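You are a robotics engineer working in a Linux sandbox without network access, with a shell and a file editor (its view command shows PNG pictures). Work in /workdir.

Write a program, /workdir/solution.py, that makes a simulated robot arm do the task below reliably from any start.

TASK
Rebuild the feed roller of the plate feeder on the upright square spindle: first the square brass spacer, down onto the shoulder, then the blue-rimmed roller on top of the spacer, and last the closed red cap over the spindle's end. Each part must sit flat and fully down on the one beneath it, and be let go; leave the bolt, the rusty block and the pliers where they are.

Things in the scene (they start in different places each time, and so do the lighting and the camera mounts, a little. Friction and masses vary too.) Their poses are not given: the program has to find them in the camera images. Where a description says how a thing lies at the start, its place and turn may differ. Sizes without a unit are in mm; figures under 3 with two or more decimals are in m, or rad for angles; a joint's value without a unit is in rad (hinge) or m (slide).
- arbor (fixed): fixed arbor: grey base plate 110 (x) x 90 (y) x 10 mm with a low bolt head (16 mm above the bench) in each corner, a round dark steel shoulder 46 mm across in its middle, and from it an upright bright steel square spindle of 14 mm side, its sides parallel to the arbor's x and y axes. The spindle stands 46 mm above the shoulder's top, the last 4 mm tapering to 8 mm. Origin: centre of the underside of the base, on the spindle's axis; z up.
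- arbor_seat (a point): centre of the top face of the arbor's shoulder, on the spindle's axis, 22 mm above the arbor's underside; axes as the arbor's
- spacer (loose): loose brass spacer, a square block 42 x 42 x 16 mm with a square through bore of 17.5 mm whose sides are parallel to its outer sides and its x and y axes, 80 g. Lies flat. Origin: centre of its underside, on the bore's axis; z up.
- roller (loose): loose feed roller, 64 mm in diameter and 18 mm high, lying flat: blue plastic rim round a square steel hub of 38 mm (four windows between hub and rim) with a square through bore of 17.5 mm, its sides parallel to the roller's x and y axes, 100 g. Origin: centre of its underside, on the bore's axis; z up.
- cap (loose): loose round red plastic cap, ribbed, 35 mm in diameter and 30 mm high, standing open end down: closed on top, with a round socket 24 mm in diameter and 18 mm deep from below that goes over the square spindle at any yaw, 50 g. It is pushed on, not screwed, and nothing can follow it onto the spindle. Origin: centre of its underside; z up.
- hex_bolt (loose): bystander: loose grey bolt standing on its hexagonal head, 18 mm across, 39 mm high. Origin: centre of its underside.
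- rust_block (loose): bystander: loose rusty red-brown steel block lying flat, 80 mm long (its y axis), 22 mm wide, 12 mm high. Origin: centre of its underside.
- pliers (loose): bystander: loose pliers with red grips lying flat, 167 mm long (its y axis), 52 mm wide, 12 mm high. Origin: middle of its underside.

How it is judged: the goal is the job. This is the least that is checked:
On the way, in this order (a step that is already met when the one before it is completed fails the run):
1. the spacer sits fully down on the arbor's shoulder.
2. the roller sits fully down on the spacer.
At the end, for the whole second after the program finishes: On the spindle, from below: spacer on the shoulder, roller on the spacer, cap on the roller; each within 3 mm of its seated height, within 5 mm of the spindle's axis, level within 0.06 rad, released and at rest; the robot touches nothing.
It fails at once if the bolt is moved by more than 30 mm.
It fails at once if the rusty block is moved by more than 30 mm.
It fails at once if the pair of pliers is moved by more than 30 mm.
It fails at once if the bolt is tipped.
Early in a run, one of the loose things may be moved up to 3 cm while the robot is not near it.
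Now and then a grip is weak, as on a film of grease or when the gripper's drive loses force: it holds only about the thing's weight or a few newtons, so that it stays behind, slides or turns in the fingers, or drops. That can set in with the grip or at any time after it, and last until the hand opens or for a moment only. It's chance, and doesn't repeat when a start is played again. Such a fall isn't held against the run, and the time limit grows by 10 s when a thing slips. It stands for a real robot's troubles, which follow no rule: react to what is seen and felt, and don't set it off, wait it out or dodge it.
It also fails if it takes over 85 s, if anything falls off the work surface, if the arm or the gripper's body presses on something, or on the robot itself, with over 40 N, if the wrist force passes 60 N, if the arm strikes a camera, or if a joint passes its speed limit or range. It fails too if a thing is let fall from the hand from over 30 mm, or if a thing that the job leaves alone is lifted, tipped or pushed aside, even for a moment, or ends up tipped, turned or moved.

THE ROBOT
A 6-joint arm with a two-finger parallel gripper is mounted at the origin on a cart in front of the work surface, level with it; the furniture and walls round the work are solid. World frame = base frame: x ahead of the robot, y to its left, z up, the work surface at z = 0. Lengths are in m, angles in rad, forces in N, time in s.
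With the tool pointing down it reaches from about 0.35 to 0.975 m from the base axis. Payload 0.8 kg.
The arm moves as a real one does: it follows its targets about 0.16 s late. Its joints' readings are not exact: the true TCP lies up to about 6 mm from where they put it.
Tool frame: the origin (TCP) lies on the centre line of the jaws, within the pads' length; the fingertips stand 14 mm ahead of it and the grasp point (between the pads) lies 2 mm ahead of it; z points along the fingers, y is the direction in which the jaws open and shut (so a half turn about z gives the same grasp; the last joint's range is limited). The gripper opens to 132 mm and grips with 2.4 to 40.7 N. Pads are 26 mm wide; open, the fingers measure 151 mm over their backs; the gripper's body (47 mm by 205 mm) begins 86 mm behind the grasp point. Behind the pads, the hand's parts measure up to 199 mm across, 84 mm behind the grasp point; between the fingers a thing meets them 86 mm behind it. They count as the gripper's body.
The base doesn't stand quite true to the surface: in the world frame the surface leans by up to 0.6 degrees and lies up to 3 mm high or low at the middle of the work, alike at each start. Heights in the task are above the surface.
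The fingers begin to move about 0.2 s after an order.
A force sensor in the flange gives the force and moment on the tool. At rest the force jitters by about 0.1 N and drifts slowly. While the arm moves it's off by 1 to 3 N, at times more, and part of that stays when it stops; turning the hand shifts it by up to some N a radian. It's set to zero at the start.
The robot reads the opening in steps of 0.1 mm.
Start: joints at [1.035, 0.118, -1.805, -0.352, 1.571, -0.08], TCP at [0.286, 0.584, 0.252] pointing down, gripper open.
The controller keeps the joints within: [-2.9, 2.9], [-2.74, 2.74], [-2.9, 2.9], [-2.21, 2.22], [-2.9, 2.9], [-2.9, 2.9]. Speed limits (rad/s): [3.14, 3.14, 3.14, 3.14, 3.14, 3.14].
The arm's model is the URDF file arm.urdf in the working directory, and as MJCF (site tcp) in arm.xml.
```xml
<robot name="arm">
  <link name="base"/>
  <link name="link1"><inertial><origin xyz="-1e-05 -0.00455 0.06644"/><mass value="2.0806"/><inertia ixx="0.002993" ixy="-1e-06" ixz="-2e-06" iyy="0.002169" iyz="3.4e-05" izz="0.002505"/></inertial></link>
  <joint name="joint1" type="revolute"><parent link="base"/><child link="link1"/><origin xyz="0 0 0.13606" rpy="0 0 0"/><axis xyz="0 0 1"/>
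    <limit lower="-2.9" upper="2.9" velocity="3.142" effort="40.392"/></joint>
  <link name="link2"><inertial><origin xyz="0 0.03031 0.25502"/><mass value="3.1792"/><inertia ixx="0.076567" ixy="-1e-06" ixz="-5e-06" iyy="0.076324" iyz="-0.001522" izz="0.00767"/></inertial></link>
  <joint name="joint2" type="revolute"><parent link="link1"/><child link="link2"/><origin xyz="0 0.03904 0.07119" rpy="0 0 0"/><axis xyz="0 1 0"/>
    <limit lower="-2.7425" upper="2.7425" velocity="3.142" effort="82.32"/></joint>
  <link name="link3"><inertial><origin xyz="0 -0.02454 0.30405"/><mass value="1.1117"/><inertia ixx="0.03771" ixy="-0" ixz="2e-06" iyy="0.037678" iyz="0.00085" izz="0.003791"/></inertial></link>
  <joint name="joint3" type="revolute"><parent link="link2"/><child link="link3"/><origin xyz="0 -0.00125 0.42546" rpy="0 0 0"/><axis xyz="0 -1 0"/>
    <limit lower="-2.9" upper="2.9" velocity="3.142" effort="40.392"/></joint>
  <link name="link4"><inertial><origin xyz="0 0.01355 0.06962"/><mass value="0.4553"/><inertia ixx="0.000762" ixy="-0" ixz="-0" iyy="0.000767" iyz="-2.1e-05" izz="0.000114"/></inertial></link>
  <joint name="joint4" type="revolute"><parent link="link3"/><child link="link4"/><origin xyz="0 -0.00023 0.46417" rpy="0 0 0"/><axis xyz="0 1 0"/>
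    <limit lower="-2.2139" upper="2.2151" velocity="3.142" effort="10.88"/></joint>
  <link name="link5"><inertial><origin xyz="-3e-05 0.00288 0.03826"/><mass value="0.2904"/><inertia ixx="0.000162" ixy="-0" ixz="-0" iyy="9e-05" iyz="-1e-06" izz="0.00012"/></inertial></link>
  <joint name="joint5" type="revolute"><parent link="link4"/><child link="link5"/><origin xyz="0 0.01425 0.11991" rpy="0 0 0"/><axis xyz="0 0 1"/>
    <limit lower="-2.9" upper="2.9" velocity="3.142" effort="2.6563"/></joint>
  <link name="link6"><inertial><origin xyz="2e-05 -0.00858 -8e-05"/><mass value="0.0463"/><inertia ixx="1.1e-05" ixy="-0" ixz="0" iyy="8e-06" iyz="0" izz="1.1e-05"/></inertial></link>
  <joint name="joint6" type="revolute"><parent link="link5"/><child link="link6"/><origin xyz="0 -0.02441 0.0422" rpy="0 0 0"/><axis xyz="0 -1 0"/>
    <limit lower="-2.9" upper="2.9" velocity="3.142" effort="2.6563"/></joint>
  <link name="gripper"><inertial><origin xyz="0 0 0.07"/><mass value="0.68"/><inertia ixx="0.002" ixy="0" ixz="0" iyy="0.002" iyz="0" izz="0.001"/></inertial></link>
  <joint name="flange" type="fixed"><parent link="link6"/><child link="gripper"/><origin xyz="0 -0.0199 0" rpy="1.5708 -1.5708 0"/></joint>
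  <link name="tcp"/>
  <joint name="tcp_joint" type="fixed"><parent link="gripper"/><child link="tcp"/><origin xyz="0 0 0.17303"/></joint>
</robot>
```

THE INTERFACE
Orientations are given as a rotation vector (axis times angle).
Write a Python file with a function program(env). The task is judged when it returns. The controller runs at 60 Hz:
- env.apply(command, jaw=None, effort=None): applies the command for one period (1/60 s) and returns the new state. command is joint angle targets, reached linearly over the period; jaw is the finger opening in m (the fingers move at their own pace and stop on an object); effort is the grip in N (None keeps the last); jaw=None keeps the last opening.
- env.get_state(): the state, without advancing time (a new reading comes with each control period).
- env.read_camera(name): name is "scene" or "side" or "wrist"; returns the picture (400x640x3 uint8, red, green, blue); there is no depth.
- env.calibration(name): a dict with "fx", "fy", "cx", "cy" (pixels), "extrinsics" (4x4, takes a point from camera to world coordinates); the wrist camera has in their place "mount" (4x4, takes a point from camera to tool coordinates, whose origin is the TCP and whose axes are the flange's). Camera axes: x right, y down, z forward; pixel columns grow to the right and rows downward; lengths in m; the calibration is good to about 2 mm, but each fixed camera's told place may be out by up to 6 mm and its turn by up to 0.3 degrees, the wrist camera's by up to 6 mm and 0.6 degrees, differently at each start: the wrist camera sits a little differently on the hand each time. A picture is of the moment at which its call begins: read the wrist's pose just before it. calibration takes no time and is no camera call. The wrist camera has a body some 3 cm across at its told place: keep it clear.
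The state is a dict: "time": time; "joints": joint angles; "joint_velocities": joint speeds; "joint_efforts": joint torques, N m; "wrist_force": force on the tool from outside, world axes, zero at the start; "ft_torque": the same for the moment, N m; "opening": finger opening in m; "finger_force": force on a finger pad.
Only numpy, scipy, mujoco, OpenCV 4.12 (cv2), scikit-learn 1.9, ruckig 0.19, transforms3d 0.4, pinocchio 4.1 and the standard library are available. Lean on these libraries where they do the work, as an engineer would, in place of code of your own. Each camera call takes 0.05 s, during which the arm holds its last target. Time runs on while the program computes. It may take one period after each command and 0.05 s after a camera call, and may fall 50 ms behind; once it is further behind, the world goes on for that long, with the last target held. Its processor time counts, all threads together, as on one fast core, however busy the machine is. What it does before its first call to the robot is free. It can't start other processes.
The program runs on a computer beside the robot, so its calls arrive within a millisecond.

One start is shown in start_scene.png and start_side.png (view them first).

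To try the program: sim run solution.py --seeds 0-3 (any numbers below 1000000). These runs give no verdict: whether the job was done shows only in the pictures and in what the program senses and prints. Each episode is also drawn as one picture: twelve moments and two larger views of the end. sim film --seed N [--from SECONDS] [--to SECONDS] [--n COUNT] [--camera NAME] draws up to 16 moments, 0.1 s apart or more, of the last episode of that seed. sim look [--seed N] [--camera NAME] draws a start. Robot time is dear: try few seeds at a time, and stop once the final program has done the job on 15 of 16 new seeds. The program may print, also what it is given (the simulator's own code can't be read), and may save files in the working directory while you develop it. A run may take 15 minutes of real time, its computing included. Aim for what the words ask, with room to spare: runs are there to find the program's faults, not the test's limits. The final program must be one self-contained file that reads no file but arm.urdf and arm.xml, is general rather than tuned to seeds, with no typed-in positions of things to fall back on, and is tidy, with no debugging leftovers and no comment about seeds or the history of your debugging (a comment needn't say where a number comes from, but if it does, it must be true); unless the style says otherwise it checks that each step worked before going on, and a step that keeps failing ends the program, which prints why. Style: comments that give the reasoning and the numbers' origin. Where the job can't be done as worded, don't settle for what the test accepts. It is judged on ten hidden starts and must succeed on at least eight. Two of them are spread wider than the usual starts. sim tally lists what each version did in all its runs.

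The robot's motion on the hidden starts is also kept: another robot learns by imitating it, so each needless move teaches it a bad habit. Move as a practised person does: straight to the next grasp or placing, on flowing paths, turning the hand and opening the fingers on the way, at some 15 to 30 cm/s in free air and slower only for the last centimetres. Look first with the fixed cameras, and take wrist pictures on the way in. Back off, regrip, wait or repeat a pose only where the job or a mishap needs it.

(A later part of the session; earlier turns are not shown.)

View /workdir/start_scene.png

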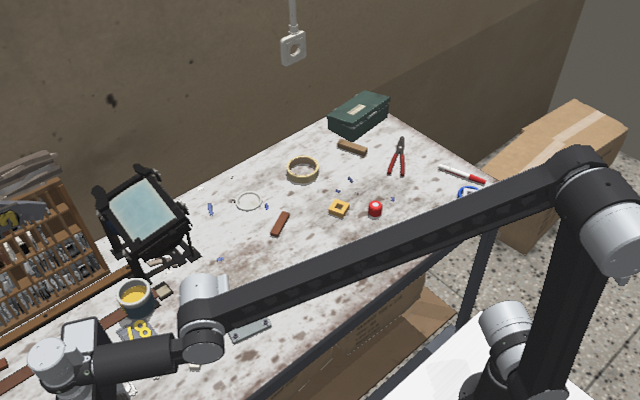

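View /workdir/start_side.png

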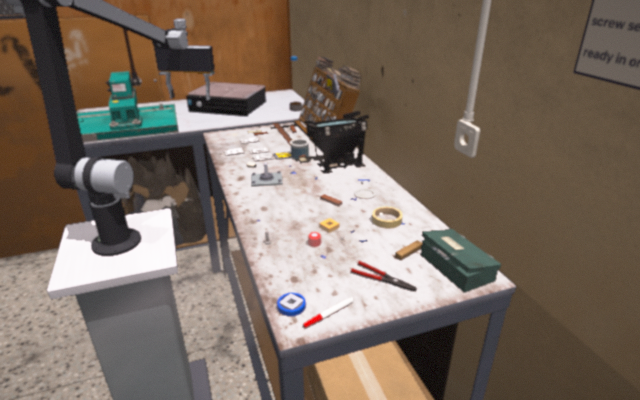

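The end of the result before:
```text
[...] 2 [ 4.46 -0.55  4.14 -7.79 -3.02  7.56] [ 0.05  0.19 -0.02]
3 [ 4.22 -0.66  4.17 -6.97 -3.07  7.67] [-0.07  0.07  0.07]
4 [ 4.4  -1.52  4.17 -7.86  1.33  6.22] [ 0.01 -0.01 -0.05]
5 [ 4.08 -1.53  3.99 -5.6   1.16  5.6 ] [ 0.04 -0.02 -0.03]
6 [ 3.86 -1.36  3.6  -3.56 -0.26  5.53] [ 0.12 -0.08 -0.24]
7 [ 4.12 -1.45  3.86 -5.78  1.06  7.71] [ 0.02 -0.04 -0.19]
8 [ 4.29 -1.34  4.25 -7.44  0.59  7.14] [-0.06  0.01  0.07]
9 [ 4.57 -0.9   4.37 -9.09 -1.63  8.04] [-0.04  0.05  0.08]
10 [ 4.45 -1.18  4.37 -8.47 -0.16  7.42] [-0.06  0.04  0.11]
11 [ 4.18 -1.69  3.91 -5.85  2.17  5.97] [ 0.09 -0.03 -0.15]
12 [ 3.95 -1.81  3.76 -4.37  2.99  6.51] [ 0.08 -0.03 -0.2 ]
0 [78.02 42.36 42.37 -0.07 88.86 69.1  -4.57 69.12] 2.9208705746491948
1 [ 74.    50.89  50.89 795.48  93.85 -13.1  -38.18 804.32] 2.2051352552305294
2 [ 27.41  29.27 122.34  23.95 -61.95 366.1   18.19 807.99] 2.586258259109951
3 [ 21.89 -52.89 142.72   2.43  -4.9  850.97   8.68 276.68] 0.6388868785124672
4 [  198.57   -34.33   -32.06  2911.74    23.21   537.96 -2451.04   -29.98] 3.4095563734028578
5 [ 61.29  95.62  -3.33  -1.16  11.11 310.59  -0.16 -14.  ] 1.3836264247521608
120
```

```bash
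cd /workdir; export OMP_NUM_THREADS=1 OPENBLAS_NUM_THREADS=1; cat > a_vision.py <<'E'
"""Stack the spacer, the roller and the cap on the arbor's square spindle.

The fixed cameras place everything to about a centimetre. A bore clears the spindle by only
(17.5 - 14) / 2 = 1.75 mm, so the rest is done with the wrist camera while the hand travels:
outlines of the known shapes are fitted to the edges in its pictures. The fingers, which it sees,
fix its own place on the hand. The held part and the arbor are then measured in the same pictures,
so that what is left of the mount's error, and the joints' error, cancel.

Lengths are in m, angles in rad. Sizes are the task's unless marked as measured.
"""
from dataclasses import dataclass
from typing import Callable

import cv2
import mujoco
import numpy as np
from ruckig import InputParameter, Ruckig, Synchronization, Trajectory

cv2.setNumThreads(1)  # every thread's time is charged to the control period

QUARTER = np.pi / 2


# ---------------------------------------------------------------- geometry

def pose(place=(0, 0, 0), turn=(0, 0, 0)):
    """4x4 transform from a position and a rotation vector."""
    T = np.eye(4)
    T[:3, :3] = cv2.Rodrigues(np.array(turn, float))[0]
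    T[:3, 3] = place
    return T


def carry(T, points):
    return points @ T[:3, :3].T + T[:3, 3]


def shifted(T, step):
    """T moved by step[:3] and turned about its own origin by step[3:], both in the outer axes."""
    out = pose(T[:3, 3] + step[:3], step[3:])
    out[:3, :3] = out[:3, :3] @ T[:3, :3]
    return out


def difference(T, origin):
    """The step that `shifted` needs to take origin to T."""
    return np.r_[T[:3, 3] - origin[:3, 3], cv2.Rodrigues(T[:3, :3] @ origin[:3, :3].T)[0].ravel()]


def yaw_of(T):
    return np.arctan2(T[1, 0], T[0, 0])


def tilt_of(T):
    return np.arccos(min(1.0, abs(T[2, 2])))


def wrap(angle, period):
    return (angle + period / 2) % period - period / 2


def ring(radius, z, count=32, centre=(0, 0)):
    a = np.arange(count) * 2 * np.pi / count
    return np.c_[centre[0] + radius * np.cos(a), centre[1] + radius * np.sin(a), np.full(count, z)]


def rectangle(half_x, half_y, z):
    return np.array([[half_x, half_y, z], [-half_x, half_y, z], [-half_x, -half_y, z], [half_x, -half_y, z]])


def grid(*axes):
    return np.stack(np.meshgrid(*axes, indexing="ij"), -1).reshape(-1, len(axes))


def span(half, step):
    count = round(half / step)
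    return np.arange(-count, count + 1) * step


# ---------------------------------------------------------------- how the things look
# The hand's hard shadow often lies across the work, so colours are ratios, which shade leaves
# alone. Each is scaled (from measured colours) to be 0 on grey and about 1 on its own thing.

def light(c):
    return c[..., 0] + c[..., 1] + c[..., 2] + 15  # the 15 keeps noise on black from counting as colour


def brass(c):
    return 6.5 * (np.minimum(c[..., 0], c[..., 1]) - c[..., 2]) / light(c)


def blue(c):
    return 2.7 * (c[..., 2] - c[..., 0]) / light(c)


def red(c):
    return 2.4 * (c[..., 0] - c[..., 1]) / light(c)


def blue_grey(c):
    return np.clip(25 * (c[..., 2] - c[..., 0]) / light(c), -0.6, 1.6)


def dark(c):
    return -2 * np.log(light(c))


def pale(c):
    """Bright steel against both shade and blue plastic: neither has much red."""
    return 2 * np.log(c[..., 0] + 10)


@dataclass(eq=False)
class Outline:
    """The silhouette of a convex set of corners, with more of `colour` inside than outside."""
    corners: np.ndarray
    colour: Callable
    spacing: float = 4.0  # pixels between edge samples


@dataclass(eq=False)
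class Part:
    name: str
    width: float     # between the pads
    radius: float    # of the circle that best stands in for it
    height: float
    seat: float      # height of its underside above the arbor's, once in place
    tip_gap: float   # how far above its underside the fingertips stay
    keyed: bool      # has a square bore
    outlines: list   # the whole silhouette first

    @property
    def colour(self):
        return self.outlines[0].colour


SPACER = Part("spacer", 0.042, 0.024, 0.016, 0.022, 0.004, True, [
    Outline(np.r_[rectangle(0.021, 0.021, 0), rectangle(0.021, 0.021, 0.016)], brass)])
ROLLER = Part("roller", 0.064, 0.032, 0.018, 0.038, 0.004, True, [
    Outline(np.r_[ring(0.031, 0), ring(0.032, 0.002), ring(0.032, 0.016), ring(0.031, 0.018)], blue),
    Outline(rectangle(0.019, 0.019, 0.018), pale)])
CAP = Part("cap", 0.035, 0.0175, 0.030, 0.056, 0.008, False, [
    Outline(np.r_[ring(0.0175, 0), ring(0.0175, 0.028), ring(0.016, 0.030)], red),
    Outline(ring(0.008, 0.030), lambda c: -red(c))])
PARTS = (SPACER, ROLLER, CAP)

SPINDLE_TOP = 0.068
SPINDLE = np.r_[rectangle(0.007, 0.007, 0.022), rectangle(0.007, 0.007, 0.064),
                rectangle(0.004, 0.004, SPINDLE_TOP)]
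# Measured in wrist pictures: the 53 mm foot of the shoulder, and the bolt heads' dark sockets.
PLATE = Outline(np.r_[rectangle(0.055, 0.045, 0), rectangle(0.055, 0.045, 0.010)], blue_grey)
SHOULDER = Outline(np.r_[ring(0.0265, 0.010), ring(0.0265, 0.0115), ring(0.023, 0.022)], dark)
SOCKETS = [Outline(ring(0.0025, 0.016, 12, (x, y)), dark, 2.0)
           for x in (-0.046, 0.046) for y in (-0.036, 0.036)]
ARBOR = [PLATE, SHOULDER] + SOCKETS

FINGERTIP = 0.014  # ahead of the TCP


def finger_block(opening, side, half_x, profile):
    """Corners, in the tool frame, of a piece of one finger; profile is (out from the pad's face, z)."""
    return np.array([[x, side * (opening / 2 + out), z] for x in (-half_x, half_x) for out, z in profile])


def pads(opening):
    """The black rubber pads; their visible size is measured in wrist pictures."""
    profile = [(out, z) for out in (0.0001, 0.0028) for z in (-0.0147, FINGERTIP)]
    return [Outline(finger_block(opening, side, 0.0117, profile), dark, 3.0) for side in (-1, 1)]


def fingers(opening):
    """Generous hulls round the fingers and their slides, as things that hide the view."""
    finger = [(0, FINGERTIP), (0.010, FINGERTIP), (0.018, -0.04), (0.018, -0.09), (0, -0.09)]
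    slides = finger_block(0, 1, 0.018, [(-0.1, -0.080), (0.1, -0.080)])
    return [finger_block(opening, side, 0.014, finger) for side in (-1, 1)] + [slides]


# ---------------------------------------------------------------- pictures and model fitting

class View:
    """A picture and the pose of its camera in some frame; `blockers` are convex things in the way."""

    def __init__(self, rgb, calibration, camera, blockers=()):
        self.rgb, self.calibration, self.camera = rgb, calibration, camera
        self.focal = np.array([calibration["fx"], calibration["fy"]])
        self.centre = np.array([calibration["cx"], calibration["cy"]])
        self.blockers = list(blockers)
        self.clear = np.zeros(rgb.shape[:2], np.uint8)
        self.clear[3:-3, 3:-3] = 1
        for corners in self.blockers:
            hull = cv2.convexHull(self.project(corners).round().astype(np.int32))
            cv2.fillConvexPoly(self.clear, hull, 0)
            cv2.polylines(self.clear, [hull], True, 0, 7)

    def behind(self, *blockers):
        return View(self.rgb, self.calibration, self.camera, self.blockers + list(blockers))

    def project(self, points):
        local = (points - self.camera[:3, 3]) @ self.camera[:3, :3]
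        return local[..., :2] / np.maximum(local[..., 2:], 0.01) * self.focal + self.centre

    def sample(self, pixels):
        """Colours at an (n, m, 2) array of pixel positions."""
        return cv2.remap(self.rgb, pixels.astype(np.float32), None, cv2.INTER_LINEAR,
                         borderMode=cv2.BORDER_REPLICATE)

    def sees(self, pixels):
        u, v = np.moveaxis(np.clip(pixels, 0, np.array(self.clear.shape[::-1]) - 1).astype(int), -1, 0)
        return self.clear[v, u] > 0


def balanced(rgb, bench):
    """The picture scaled so that the clean bench, the brighter of the given colours, is grey 170."""
    bench = bench.reshape(-1, 3).astype(np.float32)
    order = np.argsort(bench.sum(1))
    white = np.median(bench[order[len(order) * 6 // 10:]], axis=0)
    return cv2.transform(rgb.astype(np.float32), np.diag(170 / np.maximum(white, 1)))


def trace(view, T, outline):
    """Evenly spaced points on a silhouette, in the thing's frame, and their outward picture normals."""
    pixels = view.project(carry(T, outline.corners))
    hull = cv2.convexHull(pixels.astype(np.float32), returnPoints=False)[:, 0]
    hull = np.r_[hull, hull[0]]
    sides = np.diff(pixels[hull], axis=0)
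    lengths = np.hypot(*sides.T) + 1e-9
    run = np.r_[0, np.cumsum(lengths)]
    count = int(np.clip(run[-1] / outline.spacing, 12, 200))
    along = (np.arange(count) + 0.5) * run[-1] / count
    k = np.searchsorted(run, along) - 1
    share = ((along - run[k]) / lengths[k])[:, None]
    points = outline.corners[hull[k]] * (1 - share) + outline.corners[hull[k + 1]] * share
    return points, np.c_[sides[k, 1], -sides[k, 0]] / lengths[k, None]


def search(view, outlines, poses, offsets=np.zeros((1, 3)), gap=2.0):
    """Of all the poses, each moved by each offset, the one with most contrast across the outlines."""
    scores = np.zeros((len(poses), len(offsets)))
    for score, T in zip(scores, poses):
        for outline in outlines:
            points, normals = trace(view, T, outline)
            pixels = view.project(carry(T, points) + offsets[:, None])
            contrast = (outline.colour(view.sample(pixels - gap * normals))
                        - outline.colour(view.sample(pixels + gap * normals)))
            # Clipped, so that one strong shadow edge can't outvote a whole faint outline.
            score += (np.clip(contrast, -0.8, 0.8) * view.sees(pixels)).sum(1)
    best, offset = np.unravel_index(scores.argmax(), scores.shape)
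    return shifted(poses[best], np.r_[offsets[offset], 0, 0, 0])


def turns(T, period, step):
    return [T @ pose(turn=(0, 0, a)) for a in np.arange(-period / 2, period / 2, step)]


def find_edges(view, T, outline, reach):
    """Model points, normals and the strongest edge within `reach` pixels of each; and how many were in view."""
    points, normals = trace(view, T, outline)
    pixels = view.project(carry(T, points))
    steps = np.arange(-reach - 1.5, reach + 1.6, 0.5)
    level = outline.colour(view.sample(pixels[:, None] + steps[:, None] * normals[:, None]))
    fall = (level[:, :-4] + level[:, 1:-3] - level[:, 3:-1] - level[:, 4:]) / 2
    peaks = (fall[:, 1:-1] >= fall[:, :-2]) & (fall[:, 1:-1] > fall[:, 2:])
    k = np.where(peaks, fall[:, 1:-1], -np.inf).argmax(1) + 1
    before, top, after = (fall[np.arange(len(k)), k + i] for i in (-1, 0, 1))
    distance = steps[k + 2] + 0.25 * (before - after) / np.minimum(before - 2 * top + after, -1e-6)
    visible = view.sees(pixels)
    good = visible & peaks.any(1) & (top > 0.3)
    return points[good], normals[good], (pixels + distance[:, None] * normals)[good], visible.sum()


@dataclass
class Fit:
    pose: np.ndarray
    covariance: np.ndarray
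    agreement: float = 0.0  # share of the visible outline that lies on an edge
    support: int = 0        # number of such points


def spread(*sigmas):
    return np.diag(np.square(sigmas))


def fit(view, outlines, expected, covariance, start=None, reaches=(6, 3, 2)):
    """Robust Gauss-Newton fit of a pose to the picture's edges, with a Gaussian prior round `expected`."""
    T = expected if start is None else start
    prior = np.linalg.inv(covariance)
    for reach in reaches:
        found = [find_edges(view, T, outline, reach) for outline in outlines]
        points, normals, edges = (np.concatenate([f[i] for f in found]) for i in range(3))
        if len(points) < 12:
            return Fit(expected, covariance)
        for _ in range(3):
            placed = carry(T, points)
            pixels = view.project(placed)
            miss = ((pixels - edges) * normals).sum(1)
            slope = ((view.project(placed + 1e-5 * np.eye(3)[:, None]) - pixels) * normals).sum(2).T / 1e-5
            J = np.c_[slope, np.cross(placed - T[:3, 3], slope)]
            # Cauchy weights. Edges scatter by 0.2 px (measured), but neighbours err alike: count 0.7 px.
            weight = 1 / (1 + (miss / (0.3 * reach)) ** 2) / 0.7 ** 2
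            information = prior + J.T @ (J * weight[:, None])
            T = shifted(T, -np.linalg.solve(information, J.T @ (weight * miss) + prior @ difference(T, expected)))
    support = int((abs(miss) < 1.2).sum())
    return Fit(T, np.linalg.inv(information), support / sum(f[3] for f in found), support)


# ---------------------------------------------------------------- finding things from afar

def within_reach(step):
    """Points of the work surface in front of the robot that the down-pointing tool can get to."""
    points = grid(np.arange(0.3, 0.9, step), span(0.6, step), [0.0])
    distance = np.hypot(points[:, 0], points[:, 1])
    return points[(distance > 0.33) & (distance < 0.9)]


def around(place, half, step):
    return place + grid(span(half, step), span(half, step), [0.0])


def spot_part(view, part, places):
    """The place where the part's colour best fills its silhouette and stops there; and a score up to 1."""
    def coloured(pixels):
        return np.clip(part.colour(view.sample(pixels)), 0, 1)

    middle = np.array([0, 0, part.height / 2])
    hint = coloured(view.project(places[:, None] + ring(0.7 * part.radius, middle[2], 4))).mean(1)
    places = places[np.argsort(-hint)[:1200]]
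    # An upright cylinder's silhouette runs along its foot on the near side and its top on the far side.
    rim = ring(part.radius, 0, 16)
    far = (places - view.camera[:3, 3]) @ rim.T > 0
    centres = view.project(places + middle)[:, None]
    spokes = view.project(places[:, None] + rim + far[..., None] * 2 * middle) - centres
    inner = centres + (1 - 0.005 / part.radius) * spokes
    contrast = coloured(inner) - coloured(centres + (1 + 0.010 / part.radius) * spokes)
    contrast = np.where(view.sees(inner), contrast, 0.2)
    # Long things of the same colour, such as the pliers' grips, match on two sides only.
    scores = contrast.mean(1) - 0.5 * contrast.std(1)
    return places[scores.argmax()], scores.max()


def spot_arbor(view, places):
    """The place that best shows a dark middle on a blue-grey plate on bare bench; and a score up to 1."""
    def colours(radius, z, count):
        return view.sample(view.project(places[:, None] + ring(radius, z, count)))

    def bare(c):
        return np.clip(light(c) / 100 - 2.8, 0, 1)

    hint = np.minimum(blue_grey(colours(0.036, 0.01, 3)).mean(1), 0.6) + bare(colours(0.085, 0, 3)).mean(1)
    places = places[np.argsort(-hint)[:1200]]
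    shoulder, plate, bench = colours(0.016, 0.02, 8), colours(0.037, 0.01, 16), colours(0.085, 0, 16)
    greyer = np.clip(blue_grey(plate) - np.median(blue_grey(bench), axis=1)[:, None], 0, 1)
    plain = (abs(blue(plate)) < 0.25) & (light(plate) > 170)
    darker = np.clip(2 * (dark(shoulder).mean(1) - dark(plate).mean(1)), 0, 1)
    scores = (greyer * plain).mean(1) * bare(bench).mean(1) * (0.3 + 0.7 * darker)
    return places[scores.argmax()], scores.max()
E
cat > mklooks.py <<'E'
import pickle,glob,cv2,numpy as np
d=pickle.load(open(sorted(glob.glob('data/p0*'))[0],'rb')); out={}
sift=cv2.SIFT_create(contrastThreshold=.01)
for c in('side','scene'):
    cal=d['cal_'+c];K=np.array([[cal['fx'],0,cal['cx']],[0,cal['fy'],cal['cy']],[0,0,1]]);T=cal['extrinsics']
    k0,d0=sift.detectAndCompute(cv2.cvtColor(d[c],cv2.COLOR_RGB2GRAY),None)
    r=np.c_[[k.pt for k in k0],np.ones(len(k0))]@np.linalg.inv(K).T@T[:3,:3].T;P=T[:3,3]-r*(T[2,3]/r[:,2:])
    ok=(P[:,0]>.31)&(P[:,0]<.91)&(P[:,1]>-.55)&(P[:,1]<.8);P=P[ok];d0=d0[ok]
    for s in range(10,70):
        im=cv2.imread(f'looks/{c}_{s}.png')[...,::-1].copy();k,e=sift.detectAndCompute(cv2.cvtColor(im,cv2.COLOR_RGB2GRAY),None)
        m=[a for a,b in cv2.BFMatcher().knnMatch(d0,e,2) if a.distance<.8*b.distance]
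        Ti=np.linalg.inv(T)
        _,rv,tv,inl=cv2.solvePnPRansac(P[[a.queryIdx for a in m]],np.array([k[a.trainIdx].pt for a in m]),K,None,cv2.Rodrigues(Ti[:3,:3])[0],Ti[:3,3:].copy(),True,reprojectionError=1.5,iterationsCount=500)
        E=np.eye(4);E[:3,:3]=cv2.Rodrigues(rv)[0];E[:3,3]=tv.ravel();E=np.linalg.inv(E)
        if np.linalg.norm(E[:3,3]-T[:3,3])>.07:print(c,s,len(inl),E[:3,3])
        out[c,s]=(im,dict(cal,extrinsics=E))
pickle.dump(out,open('data/looks.pkl','wb'))
E
python mklooks.py
cat > t1.py <<'E'
import pickle,time
from a_vision import *
np.set_printoptions(precision=3,suppress=True,linewidth=200)
L=pickle.load(open('data/looks.pkl','rb')); R=within_reach(.005); print(len(R))
def fixed(c,s):
    im,cal=L[c,s]; v=View(im,cal,cal['extrinsics']); b=v.sample(v.project(grid(np.arange(.36,.7,.02),span(.4,.02),[0.]))[None]); return View(balanced(im,b),cal,cal['extrinsics'])
if __name__=='__main__':
  tiles=[];A=[]
  for s in range(10,70):
    t=time.process_time();v=fixed('side',s); r=[spot_part(v,p,R) for p in PARTS]+[spot_arbor(v,R)];t=time.process_time()-t
    r2=[spot_part(v,p,R[np.linalg.norm(R-a[0],axis=1)>.06]) for p,a in zip(PARTS,r)]+[spot_arbor(v,R[np.linalg.norm(R-r[3][0],axis=1)>.1])]
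    w=fixed('scene',s); r3=[spot_part(w,p,R) for p in PARTS]
    print(s,'%.3f'%t,*['%s %.2f/%.2f'%(a[0][:2],a[1],b[1]) for a,b in zip(r,r2)],'|',*['%.2f(%d)'%(b[1],np.linalg.norm(a[0]-b[0])*1e3) for a,b in zip(r,r3)])
    A.append([a[0] for a in r])
    tiles.append(np.hstack([cv2.resize(cv2.getRectSubPix(L['side',s][0],(50,40),tuple(v.project(a[0]+[0,0,.01]))),None,fx=2,fy=2) for a in r]))
  cv2.imwrite('m1.png',np.vstack([np.hstack(tiles[i:i+4]) for i in range(0,60,4)])[...,::-1]);A=np.array(A);print(A.min(0),A.max(0));np.save('data/A.npy',A)
E
python t1.py
```

View /workdir/m1.png

```text
25281
10 0.051 [ 0.635 -0.07 ] 0.77/0.44 [ 0.455 -0.295] 0.36/0.06 [ 0.425 -0.155] 0.43/0.19 [0.55  0.055] 0.64/0.32 | 0.63(11) 0.21(7) 0.20(586)
11 0.038 [ 0.405 -0.255] 0.86/0.41 [0.43 0.09] 0.48/0.07 [ 0.525 -0.285] 0.49/0.17 [0.57 0.17] 0.98/0.35 | 0.47(720) 0.08(340) 0.81(7)
12 0.033 [ 0.41 -0.14] 0.83/0.51 [ 0.43 -0.4 ] 0.58/0.10 [ 0.53 -0.06] 0.57/0.25 [0.445 0.28 ] 0.70/0.46 | 0.66(612) 0.69(11) 0.85(7)
13 0.036 [0.42 0.05] 0.80/0.50 [ 0.54 -0.12] 0.55/0.11 [ 0.5   -0.325] 0.68/0.28 [0.465 0.22 ] 0.98/0.29 | 0.59(427) 0.87(7) 0.81(7)
14 0.036 [ 0.525 -0.1  ] 0.71/0.49 [ 0.51 -0.27] 0.69/0.12 [ 0.545 -0.005] 0.66/0.29 [0.445 0.09 ] 0.94/0.37 | 0.60(544) 0.56(7) 0.53(10)
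15 0.035 [ 0.565 -0.155] 0.81/0.49 [ 0.43  -0.185] 0.66/0.12 [ 0.57 -0.33] 0.67/0.42 [0.585 0.195] 0.97/0.41 | 0.71(11) 0.08(579) 0.52(5)
16 0.036 [0.56  0.015] 0.81/0.46 [ 0.45  -0.255] 0.61/0.12 [ 0.61 -0.19] 0.54/0.29 [0.55  0.205] 0.97/0.46 | 0.75(7) 0.55(7) 0.69(11)
17 0.035 [ 0.39 -0.26] 0.94/0.53 [0.455 0.   ] 0.54/0.13 [ 0.655 -0.215] 0.66/0.27 [0.62  0.035] 0.99/0.43 | 0.65(732) 0.20(600) 0.67(7)
18 0.036 [ 0.41  -0.245] 0.85/0.43 [0.545 0.01 ] 0.46/0.11 [ 0.49  -0.285] 0.64/0.30 [0.415 0.1  ] 0.99/0.45 | 0.65(713) 0.64(7) 0.48(5)
19 0.036 [0.435 0.055] 0.85/0.49 [ 0.46 -0.31] 0.70/0.12 [ 0.575 -0.24 ] 0.59/0.32 [0.535 0.21 ] 0.95/0.30 | 0.63(416) 0.71(7) 0.79(7)
20 0.035 [ 0.555 -0.18 ] 0.94/0.56 [ 0.57 -0.42] 0.76/0.13 [ 0.485 -0.035] 0.62/0.36 [0.545 0.085] 0.96/0.42 | 0.66(7) 0.73(14) 0.18(424)
21 0.034 [ 0.595 -0.305] 0.86/0.46 [ 0.61  -0.095] 0.44/0.11 [ 0.5   -0.125] 0.61/0.27 [0.525 0.15 ] 0.93/0.39 | 0.75(7) 0.73(7) 0.67(7)
22 0.034 [ 0.59 -0.14] 0.73/0.45 [0.565 0.1  ] 0.34/0.05 [ 0.58 -0.32] 0.40/0.19 [0.585 0.21 ] 1.00/0.39 | 0.60(7) 0.46(4) 0.37(7)
23 0.035 [ 0.44 -0.28] 0.95/0.48 [ 0.54  -0.045] 0.59/0.12 [ 0.605 -0.23 ] 0.59/0.39 [0.545 0.115] 0.98/0.38 | 0.63(740) 0.78(7) 0.56(10)
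24 0.036 [ 0.545 -0.11 ] 0.77/0.48 [ 0.575 -0.2  ] 0.55/0.11 [ 0.435 -0.3  ] 0.58/0.29 [0.515 0.12 ] 0.86/0.33 | 0.75(11) 0.71(7) 0.24(15)
25 0.038 [ 0.52  -0.195] 0.85/0.46 [ 0.52 -0.29] 0.55/0.08 [ 0.44  -0.155] 0.54/0.20 [0.57 0.12] 0.95/0.41 | 0.76(7) 0.82(7) 0.22(298)
26 0.037 [ 0.42 -0.3 ] 0.86/0.48 [ 0.43  -0.135] 0.42/0.11 [ 0.665 -0.17 ] 0.66/0.27 [0.555 0.105] 0.98/0.33 | 0.35(752) 0.20(735) 0.76(11)
27 0.036 [ 0.485 -0.07 ] 0.85/0.41 [ 0.41  -0.385] 0.72/0.13 [ 0.625 -0.195] 0.57/0.30 [0.545 0.26 ] 0.98/0.52 | 0.72(525) 0.48(7) 0.79(5)
28 0.039 [ 0.52  -0.355] 0.82/0.52 [ 0.63  -0.155] 0.54/0.12 [0.515 0.025] 0.62/0.31 [0.415 0.275] 0.93/0.36 | 0.68(803) 0.47(7) 0.50(10)
29 0.040 [ 0.385 -0.23 ] 0.79/0.46 [ 0.525 -0.07 ] 0.44/0.07 [ 0.615 -0.265] 0.53/0.21 [0.535 0.11 ] 0.79/0.41 | 0.65(705) 0.89(7) 0.73(4)
30 0.036 [0.56 0.08] 0.87/0.43 [ 0.64  -0.225] 0.64/0.13 [ 0.47  -0.355] 0.72/0.26 [0.535 0.26 ] 0.97/0.39 | 0.73(7) 0.76(7) 0.81(7)
31 0.037 [ 0.38 -0.24] 0.90/0.43 [ 0.615 -0.17 ] 0.49/0.11 [ 0.5   -0.195] 0.56/0.34 [0.46 0.1 ] 0.49/0.38 | 0.54(713) 0.36(11) 0.41(7)
32 0.039 [ 0.61  -0.235] 0.63/0.47 [ 0.47  -0.195] 0.43/0.06 [0.55 0.05] 0.53/0.19 [0.565 0.16 ] 0.88/0.40 | 0.69(11) 0.84(7) 0.90(5)
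33 0.038 [ 0.525 -0.28 ] 0.79/0.47 [ 0.63  -0.135] 0.42/0.08 [ 0.58 -0.05] 0.48/0.25 [0.53  0.255] 0.93/0.36 | 0.56(7) 0.47(11) 0.41(10)
34 0.038 [ 0.605 -0.04 ] 0.67/0.47 [0.485 0.085] 0.42/0.06 [ 0.375 -0.285] 0.54/0.18 [0.41  0.235] 0.89/0.46 | 0.63(480) 0.04(4) 0.17(206)
35 0.044 [ 0.425 -0.175] 0.87/0.55 [ 0.55 -0.19] 0.62/0.11 [ 0.52 -0.33] 0.69/0.23 [0.42  0.255] 0.99/0.40 | 0.34(631) 0.82(7) 0.85(7)
36 0.041 [ 0.58  -0.335] 0.72/0.43 [ 0.43  -0.065] 0.43/0.09 [ 0.605 -0.11 ] 0.42/0.19 [0.475 0.25 ] 0.98/0.50 | 0.72(11) 0.20(661) 0.73(7)
37 0.045 [ 0.6   -0.155] 0.65/0.47 [0.46 0.02] 0.38/0.06 [ 0.38  -0.265] 0.57/0.26 [0.57 0.14] 0.95/0.44 | 0.63(600) 0.20(597) 0.20(688)
38 0.040 [0.485 0.035] 0.75/0.45 [ 0.415 -0.35 ] 0.65/0.10 [ 0.5  -0.25] 0.54/0.30 [0.45  0.145] 0.90/0.45 | 0.67(423) 0.38(11) 0.80(7)
39 0.039 [ 0.625 -0.11 ] 0.70/0.39 [ 0.385 -0.295] 0.45/0.05 [ 0.55  -0.025] 0.38/0.16 [0.58  0.225] 0.95/0.39 | 0.62(556) 0.13(7) 0.47(5)
40 0.040 [ 0.56  -0.115] 0.85/0.48 [ 0.435 -0.05 ] 0.47/0.10 [ 0.505 -0.37 ] 0.69/0.31 [0.415 0.22 ] 0.95/0.50 | 0.74(7) 0.08(627) 0.77(11)
41 0.040 [ 0.505 -0.245] 0.64/0.43 [ 0.58  -0.145] 0.48/0.07 [ 0.66 -0.09] 0.49/0.17 [0.49 0.16] 0.94/0.45 | 0.66(690) 0.69(7) 0.78(7)
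42 0.041 [ 0.43 -0.07] 0.83/0.51 [ 0.555 -0.24 ] 0.64/0.12 [ 0.46  -0.225] 0.68/0.30 [0.46  0.255] 0.99/0.32 | 0.57(536) 0.80(7) 0.83(5)
43 0.039 [ 0.47 -0.11] 0.88/0.47 [ 0.61  -0.105] 0.55/0.11 [ 0.355 -0.39 ] 0.73/0.29 [0.485 0.04 ] 0.88/0.28 | 0.63(567) 0.49(7) 0.19(72)
44 0.038 [ 0.45 -0.23] 0.71/0.41 [ 0.545 -0.06 ] 0.36/0.07 [0.425 0.03 ] 0.44/0.19 [0.47 0.22] 0.95/0.42 | 0.62(685) 0.92(7) 0.23(480)
45 0.041 [ 0.43  -0.135] 0.92/0.43 [ 0.445 -0.285] 0.77/0.12 [ 0.53 -0.26] 0.71/0.26 [0.545 0.255] 0.96/0.44 | 0.61(601) 0.38(11) 0.68(11)
46 0.038 [ 0.435 -0.155] 0.78/0.50 [ 0.595 -0.235] 0.47/0.08 [ 0.395 -0.38 ] 0.56/0.17 [0.52  0.125] 0.93/0.33 | 0.66(614) 0.46(11) 0.45(15)
47 0.041 [ 0.485 -0.02 ] 0.73/0.42 [ 0.485 -0.365] 0.71/0.11 [ 0.635 -0.275] 0.59/0.37 [0.555 0.22 ] 1.00/0.36 | 0.64(476) 0.61(7) 0.48(7)
48 0.044 [0.555 0.08 ] 0.83/0.44 [ 0.57  -0.095] 0.47/0.11 [ 0.485 -0.345] 0.72/0.26 [0.545 0.25 ] 1.00/0.34 | 0.63(7) 0.35(7) 0.63(11)
49 0.036 [ 0.635 -0.235] 0.55/0.42 [ 0.42 -0.11] 0.31/0.04 [ 0.39 -0.3 ] 0.42/0.15 [0.58 0.17] 0.90/0.41 | 0.63(681) 0.07(7) 0.22(11)
50 0.041 [ 0.55  -0.275] 0.87/0.43 [ 0.585 -0.105] 0.58/0.11 [0.445 0.065] 0.59/0.31 [0.51  0.195] 0.98/0.27 | 0.56(7) 0.60(7) 0.17(550)
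51 0.040 [ 0.385 -0.405] 0.86/0.47 [ 0.65  -0.065] 0.46/0.10 [ 0.555 -0.17 ] 0.61/0.32 [0.43  0.065] 0.90/0.40 | 0.60(870) 0.66(7) 0.49(7)
52 0.041 [ 0.48 -0.03] 0.83/0.51 [ 0.415 -0.335] 0.70/0.13 [ 0.505 -0.205] 0.67/0.30 [0.5  0.17] 0.91/0.41 | 0.67(487) 0.27(11) 0.86(7)
53 0.039 [0.43  0.015] 0.81/0.49 [ 0.535 -0.065] 0.53/0.12 [ 0.545 -0.255] 0.71/0.38 [0.45  0.205] 0.93/0.35 | 0.67(458) 0.83(7) 0.85(7)
54 0.043 [ 0.475 -0.085] 0.81/0.29 [ 0.395 -0.31 ] 0.60/0.12 [ 0.605 -0.155] 0.63/0.27 [0.555 0.29 ] 0.99/0.29 | 0.66(542) 0.20(906) 0.85(7)
55 0.043 [ 0.505 -0.32 ] 0.87/0.47 [ 0.66 -0.11] 0.43/0.08 [ 0.505 -0.115] 0.48/0.19 [0.425 0.225] 0.94/0.37 | 0.66(765) 0.37(11) 0.38(4)
56 0.040 [ 0.515 -0.17 ] 0.94/0.49 [ 0.6   -0.255] 0.68/0.10 [ 0.42  -0.135] 0.63/0.38 [0.465 0.015] 0.95/0.40 | 0.75(7) 0.80(11) 0.20(570)
57 0.041 [ 0.415 -0.155] 0.72/0.45 [ 0.615 -0.27 ] 0.57/0.11 [ 0.53 -0.27] 0.64/0.31 [0.535 0.1  ] 0.89/0.38 | 0.60(625) 0.77(11) 0.71(11)
58 0.049 [ 0.665 -0.26 ] 0.88/0.51 [ 0.485 -0.25 ] 0.66/0.12 [ 0.56  -0.015] 0.64/0.26 [0.505 0.16 ] 0.88/0.40 | 0.77(11) 0.78(7) 0.78(4)
59 0.038 [ 0.54 -0.04] 0.82/0.50 [ 0.51  -0.195] 0.57/0.11 [ 0.455 -0.365] 0.69/0.40 [0.4  0.23] 0.57/0.45 | 0.47(7) 0.44(11) 0.41(7)
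60 0.039 [ 0.47  -0.195] 0.96/0.49 [ 0.605 -0.015] 0.55/0.12 [ 0.51 -0.29] 0.76/0.31 [0.575 0.13 ] 1.00/0.29 | 0.67(651) 0.50(7) 0.52(10)
61 0.047 [0.46 0.09] 0.63/0.48 [ 0.585 -0.135] 0.46/0.11 [ 0.42  -0.205] 0.39/0.23 [0.47 0.28] 0.78/0.29 | 0.35(389) 0.43(11) 0.21(246)
62 0.037 [ 0.5  -0.11] 0.86/0.48 [ 0.435 -0.39 ] 0.79/0.12 [ 0.63 -0.11] 0.57/0.28 [0.455 0.27 ] 0.96/0.48 | 0.72(7) 0.73(11) 0.86(9)
63 0.041 [ 0.53  -0.045] 0.91/0.53 [ 0.405 -0.15 ] 0.66/0.13 [ 0.505 -0.35 ] 0.65/0.29 [0.45  0.135] 1.00/0.39 | 0.72(14) 0.20(750) 0.70(11)
64 0.035 [ 0.54  -0.285] 0.80/0.49 [ 0.5   -0.065] 0.46/0.11 [ 0.605 -0.155] 0.56/0.28 [0.465 0.22 ] 0.97/0.32 | 0.71(11) 0.25(5) 0.73(4)
65 0.041 [ 0.38 -0.25] 0.89/0.52 [ 0.495 -0.205] 0.65/0.12 [ 0.535 -0.145] 0.62/0.21 [0.44 0.27] 0.98/0.39 | 0.41(726) 0.50(11) 0.46(11)
66 0.047 [ 0.66 -0.06] 0.73/0.47 [ 0.37 -0.42] 0.65/0.09 [ 0.46 -0.09] 0.56/0.37 [0.42  0.235] 0.94/0.36 | 0.71(7) 0.20(990) 0.25(7)
67 0.041 [ 0.62 -0.1 ] 0.90/0.48 [ 0.445 -0.35 ] 0.73/0.12 [ 0.4   -0.145] 0.57/0.35 [0.57 0.12] 0.93/0.52 | 0.70(10) 0.59(7) 0.23(305)
68 0.039 [ 0.615 -0.215] 0.96/0.54 [ 0.505 -0.045] 0.62/0.12 [ 0.435 -0.335] 0.68/0.27 [0.455 0.135] 0.95/0.41 | 0.63(660) 0.46(7) 0.54(7)
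69 0.039 [ 0.575 -0.31 ] 0.77/0.48 [ 0.535 -0.1  ] 0.37/0.06 [ 0.655 -0.21 ] 0.48/0.24 [0.49 0.1 ] 0.89/0.46 | 0.62(750) 0.60(7) 0.49(7)
[[ 0.38  -0.405  0.   ]
 [ 0.37  -0.42   0.   ]
 [ 0.355 -0.39   0.   ]
 [ 0.4    0.015  0.   ]] [[0.665 0.09  0.   ]
 [0.66  0.1   0.   ]
 [0.665 0.065 0.   ]
 [0.62  0.29  0.   ]]
```

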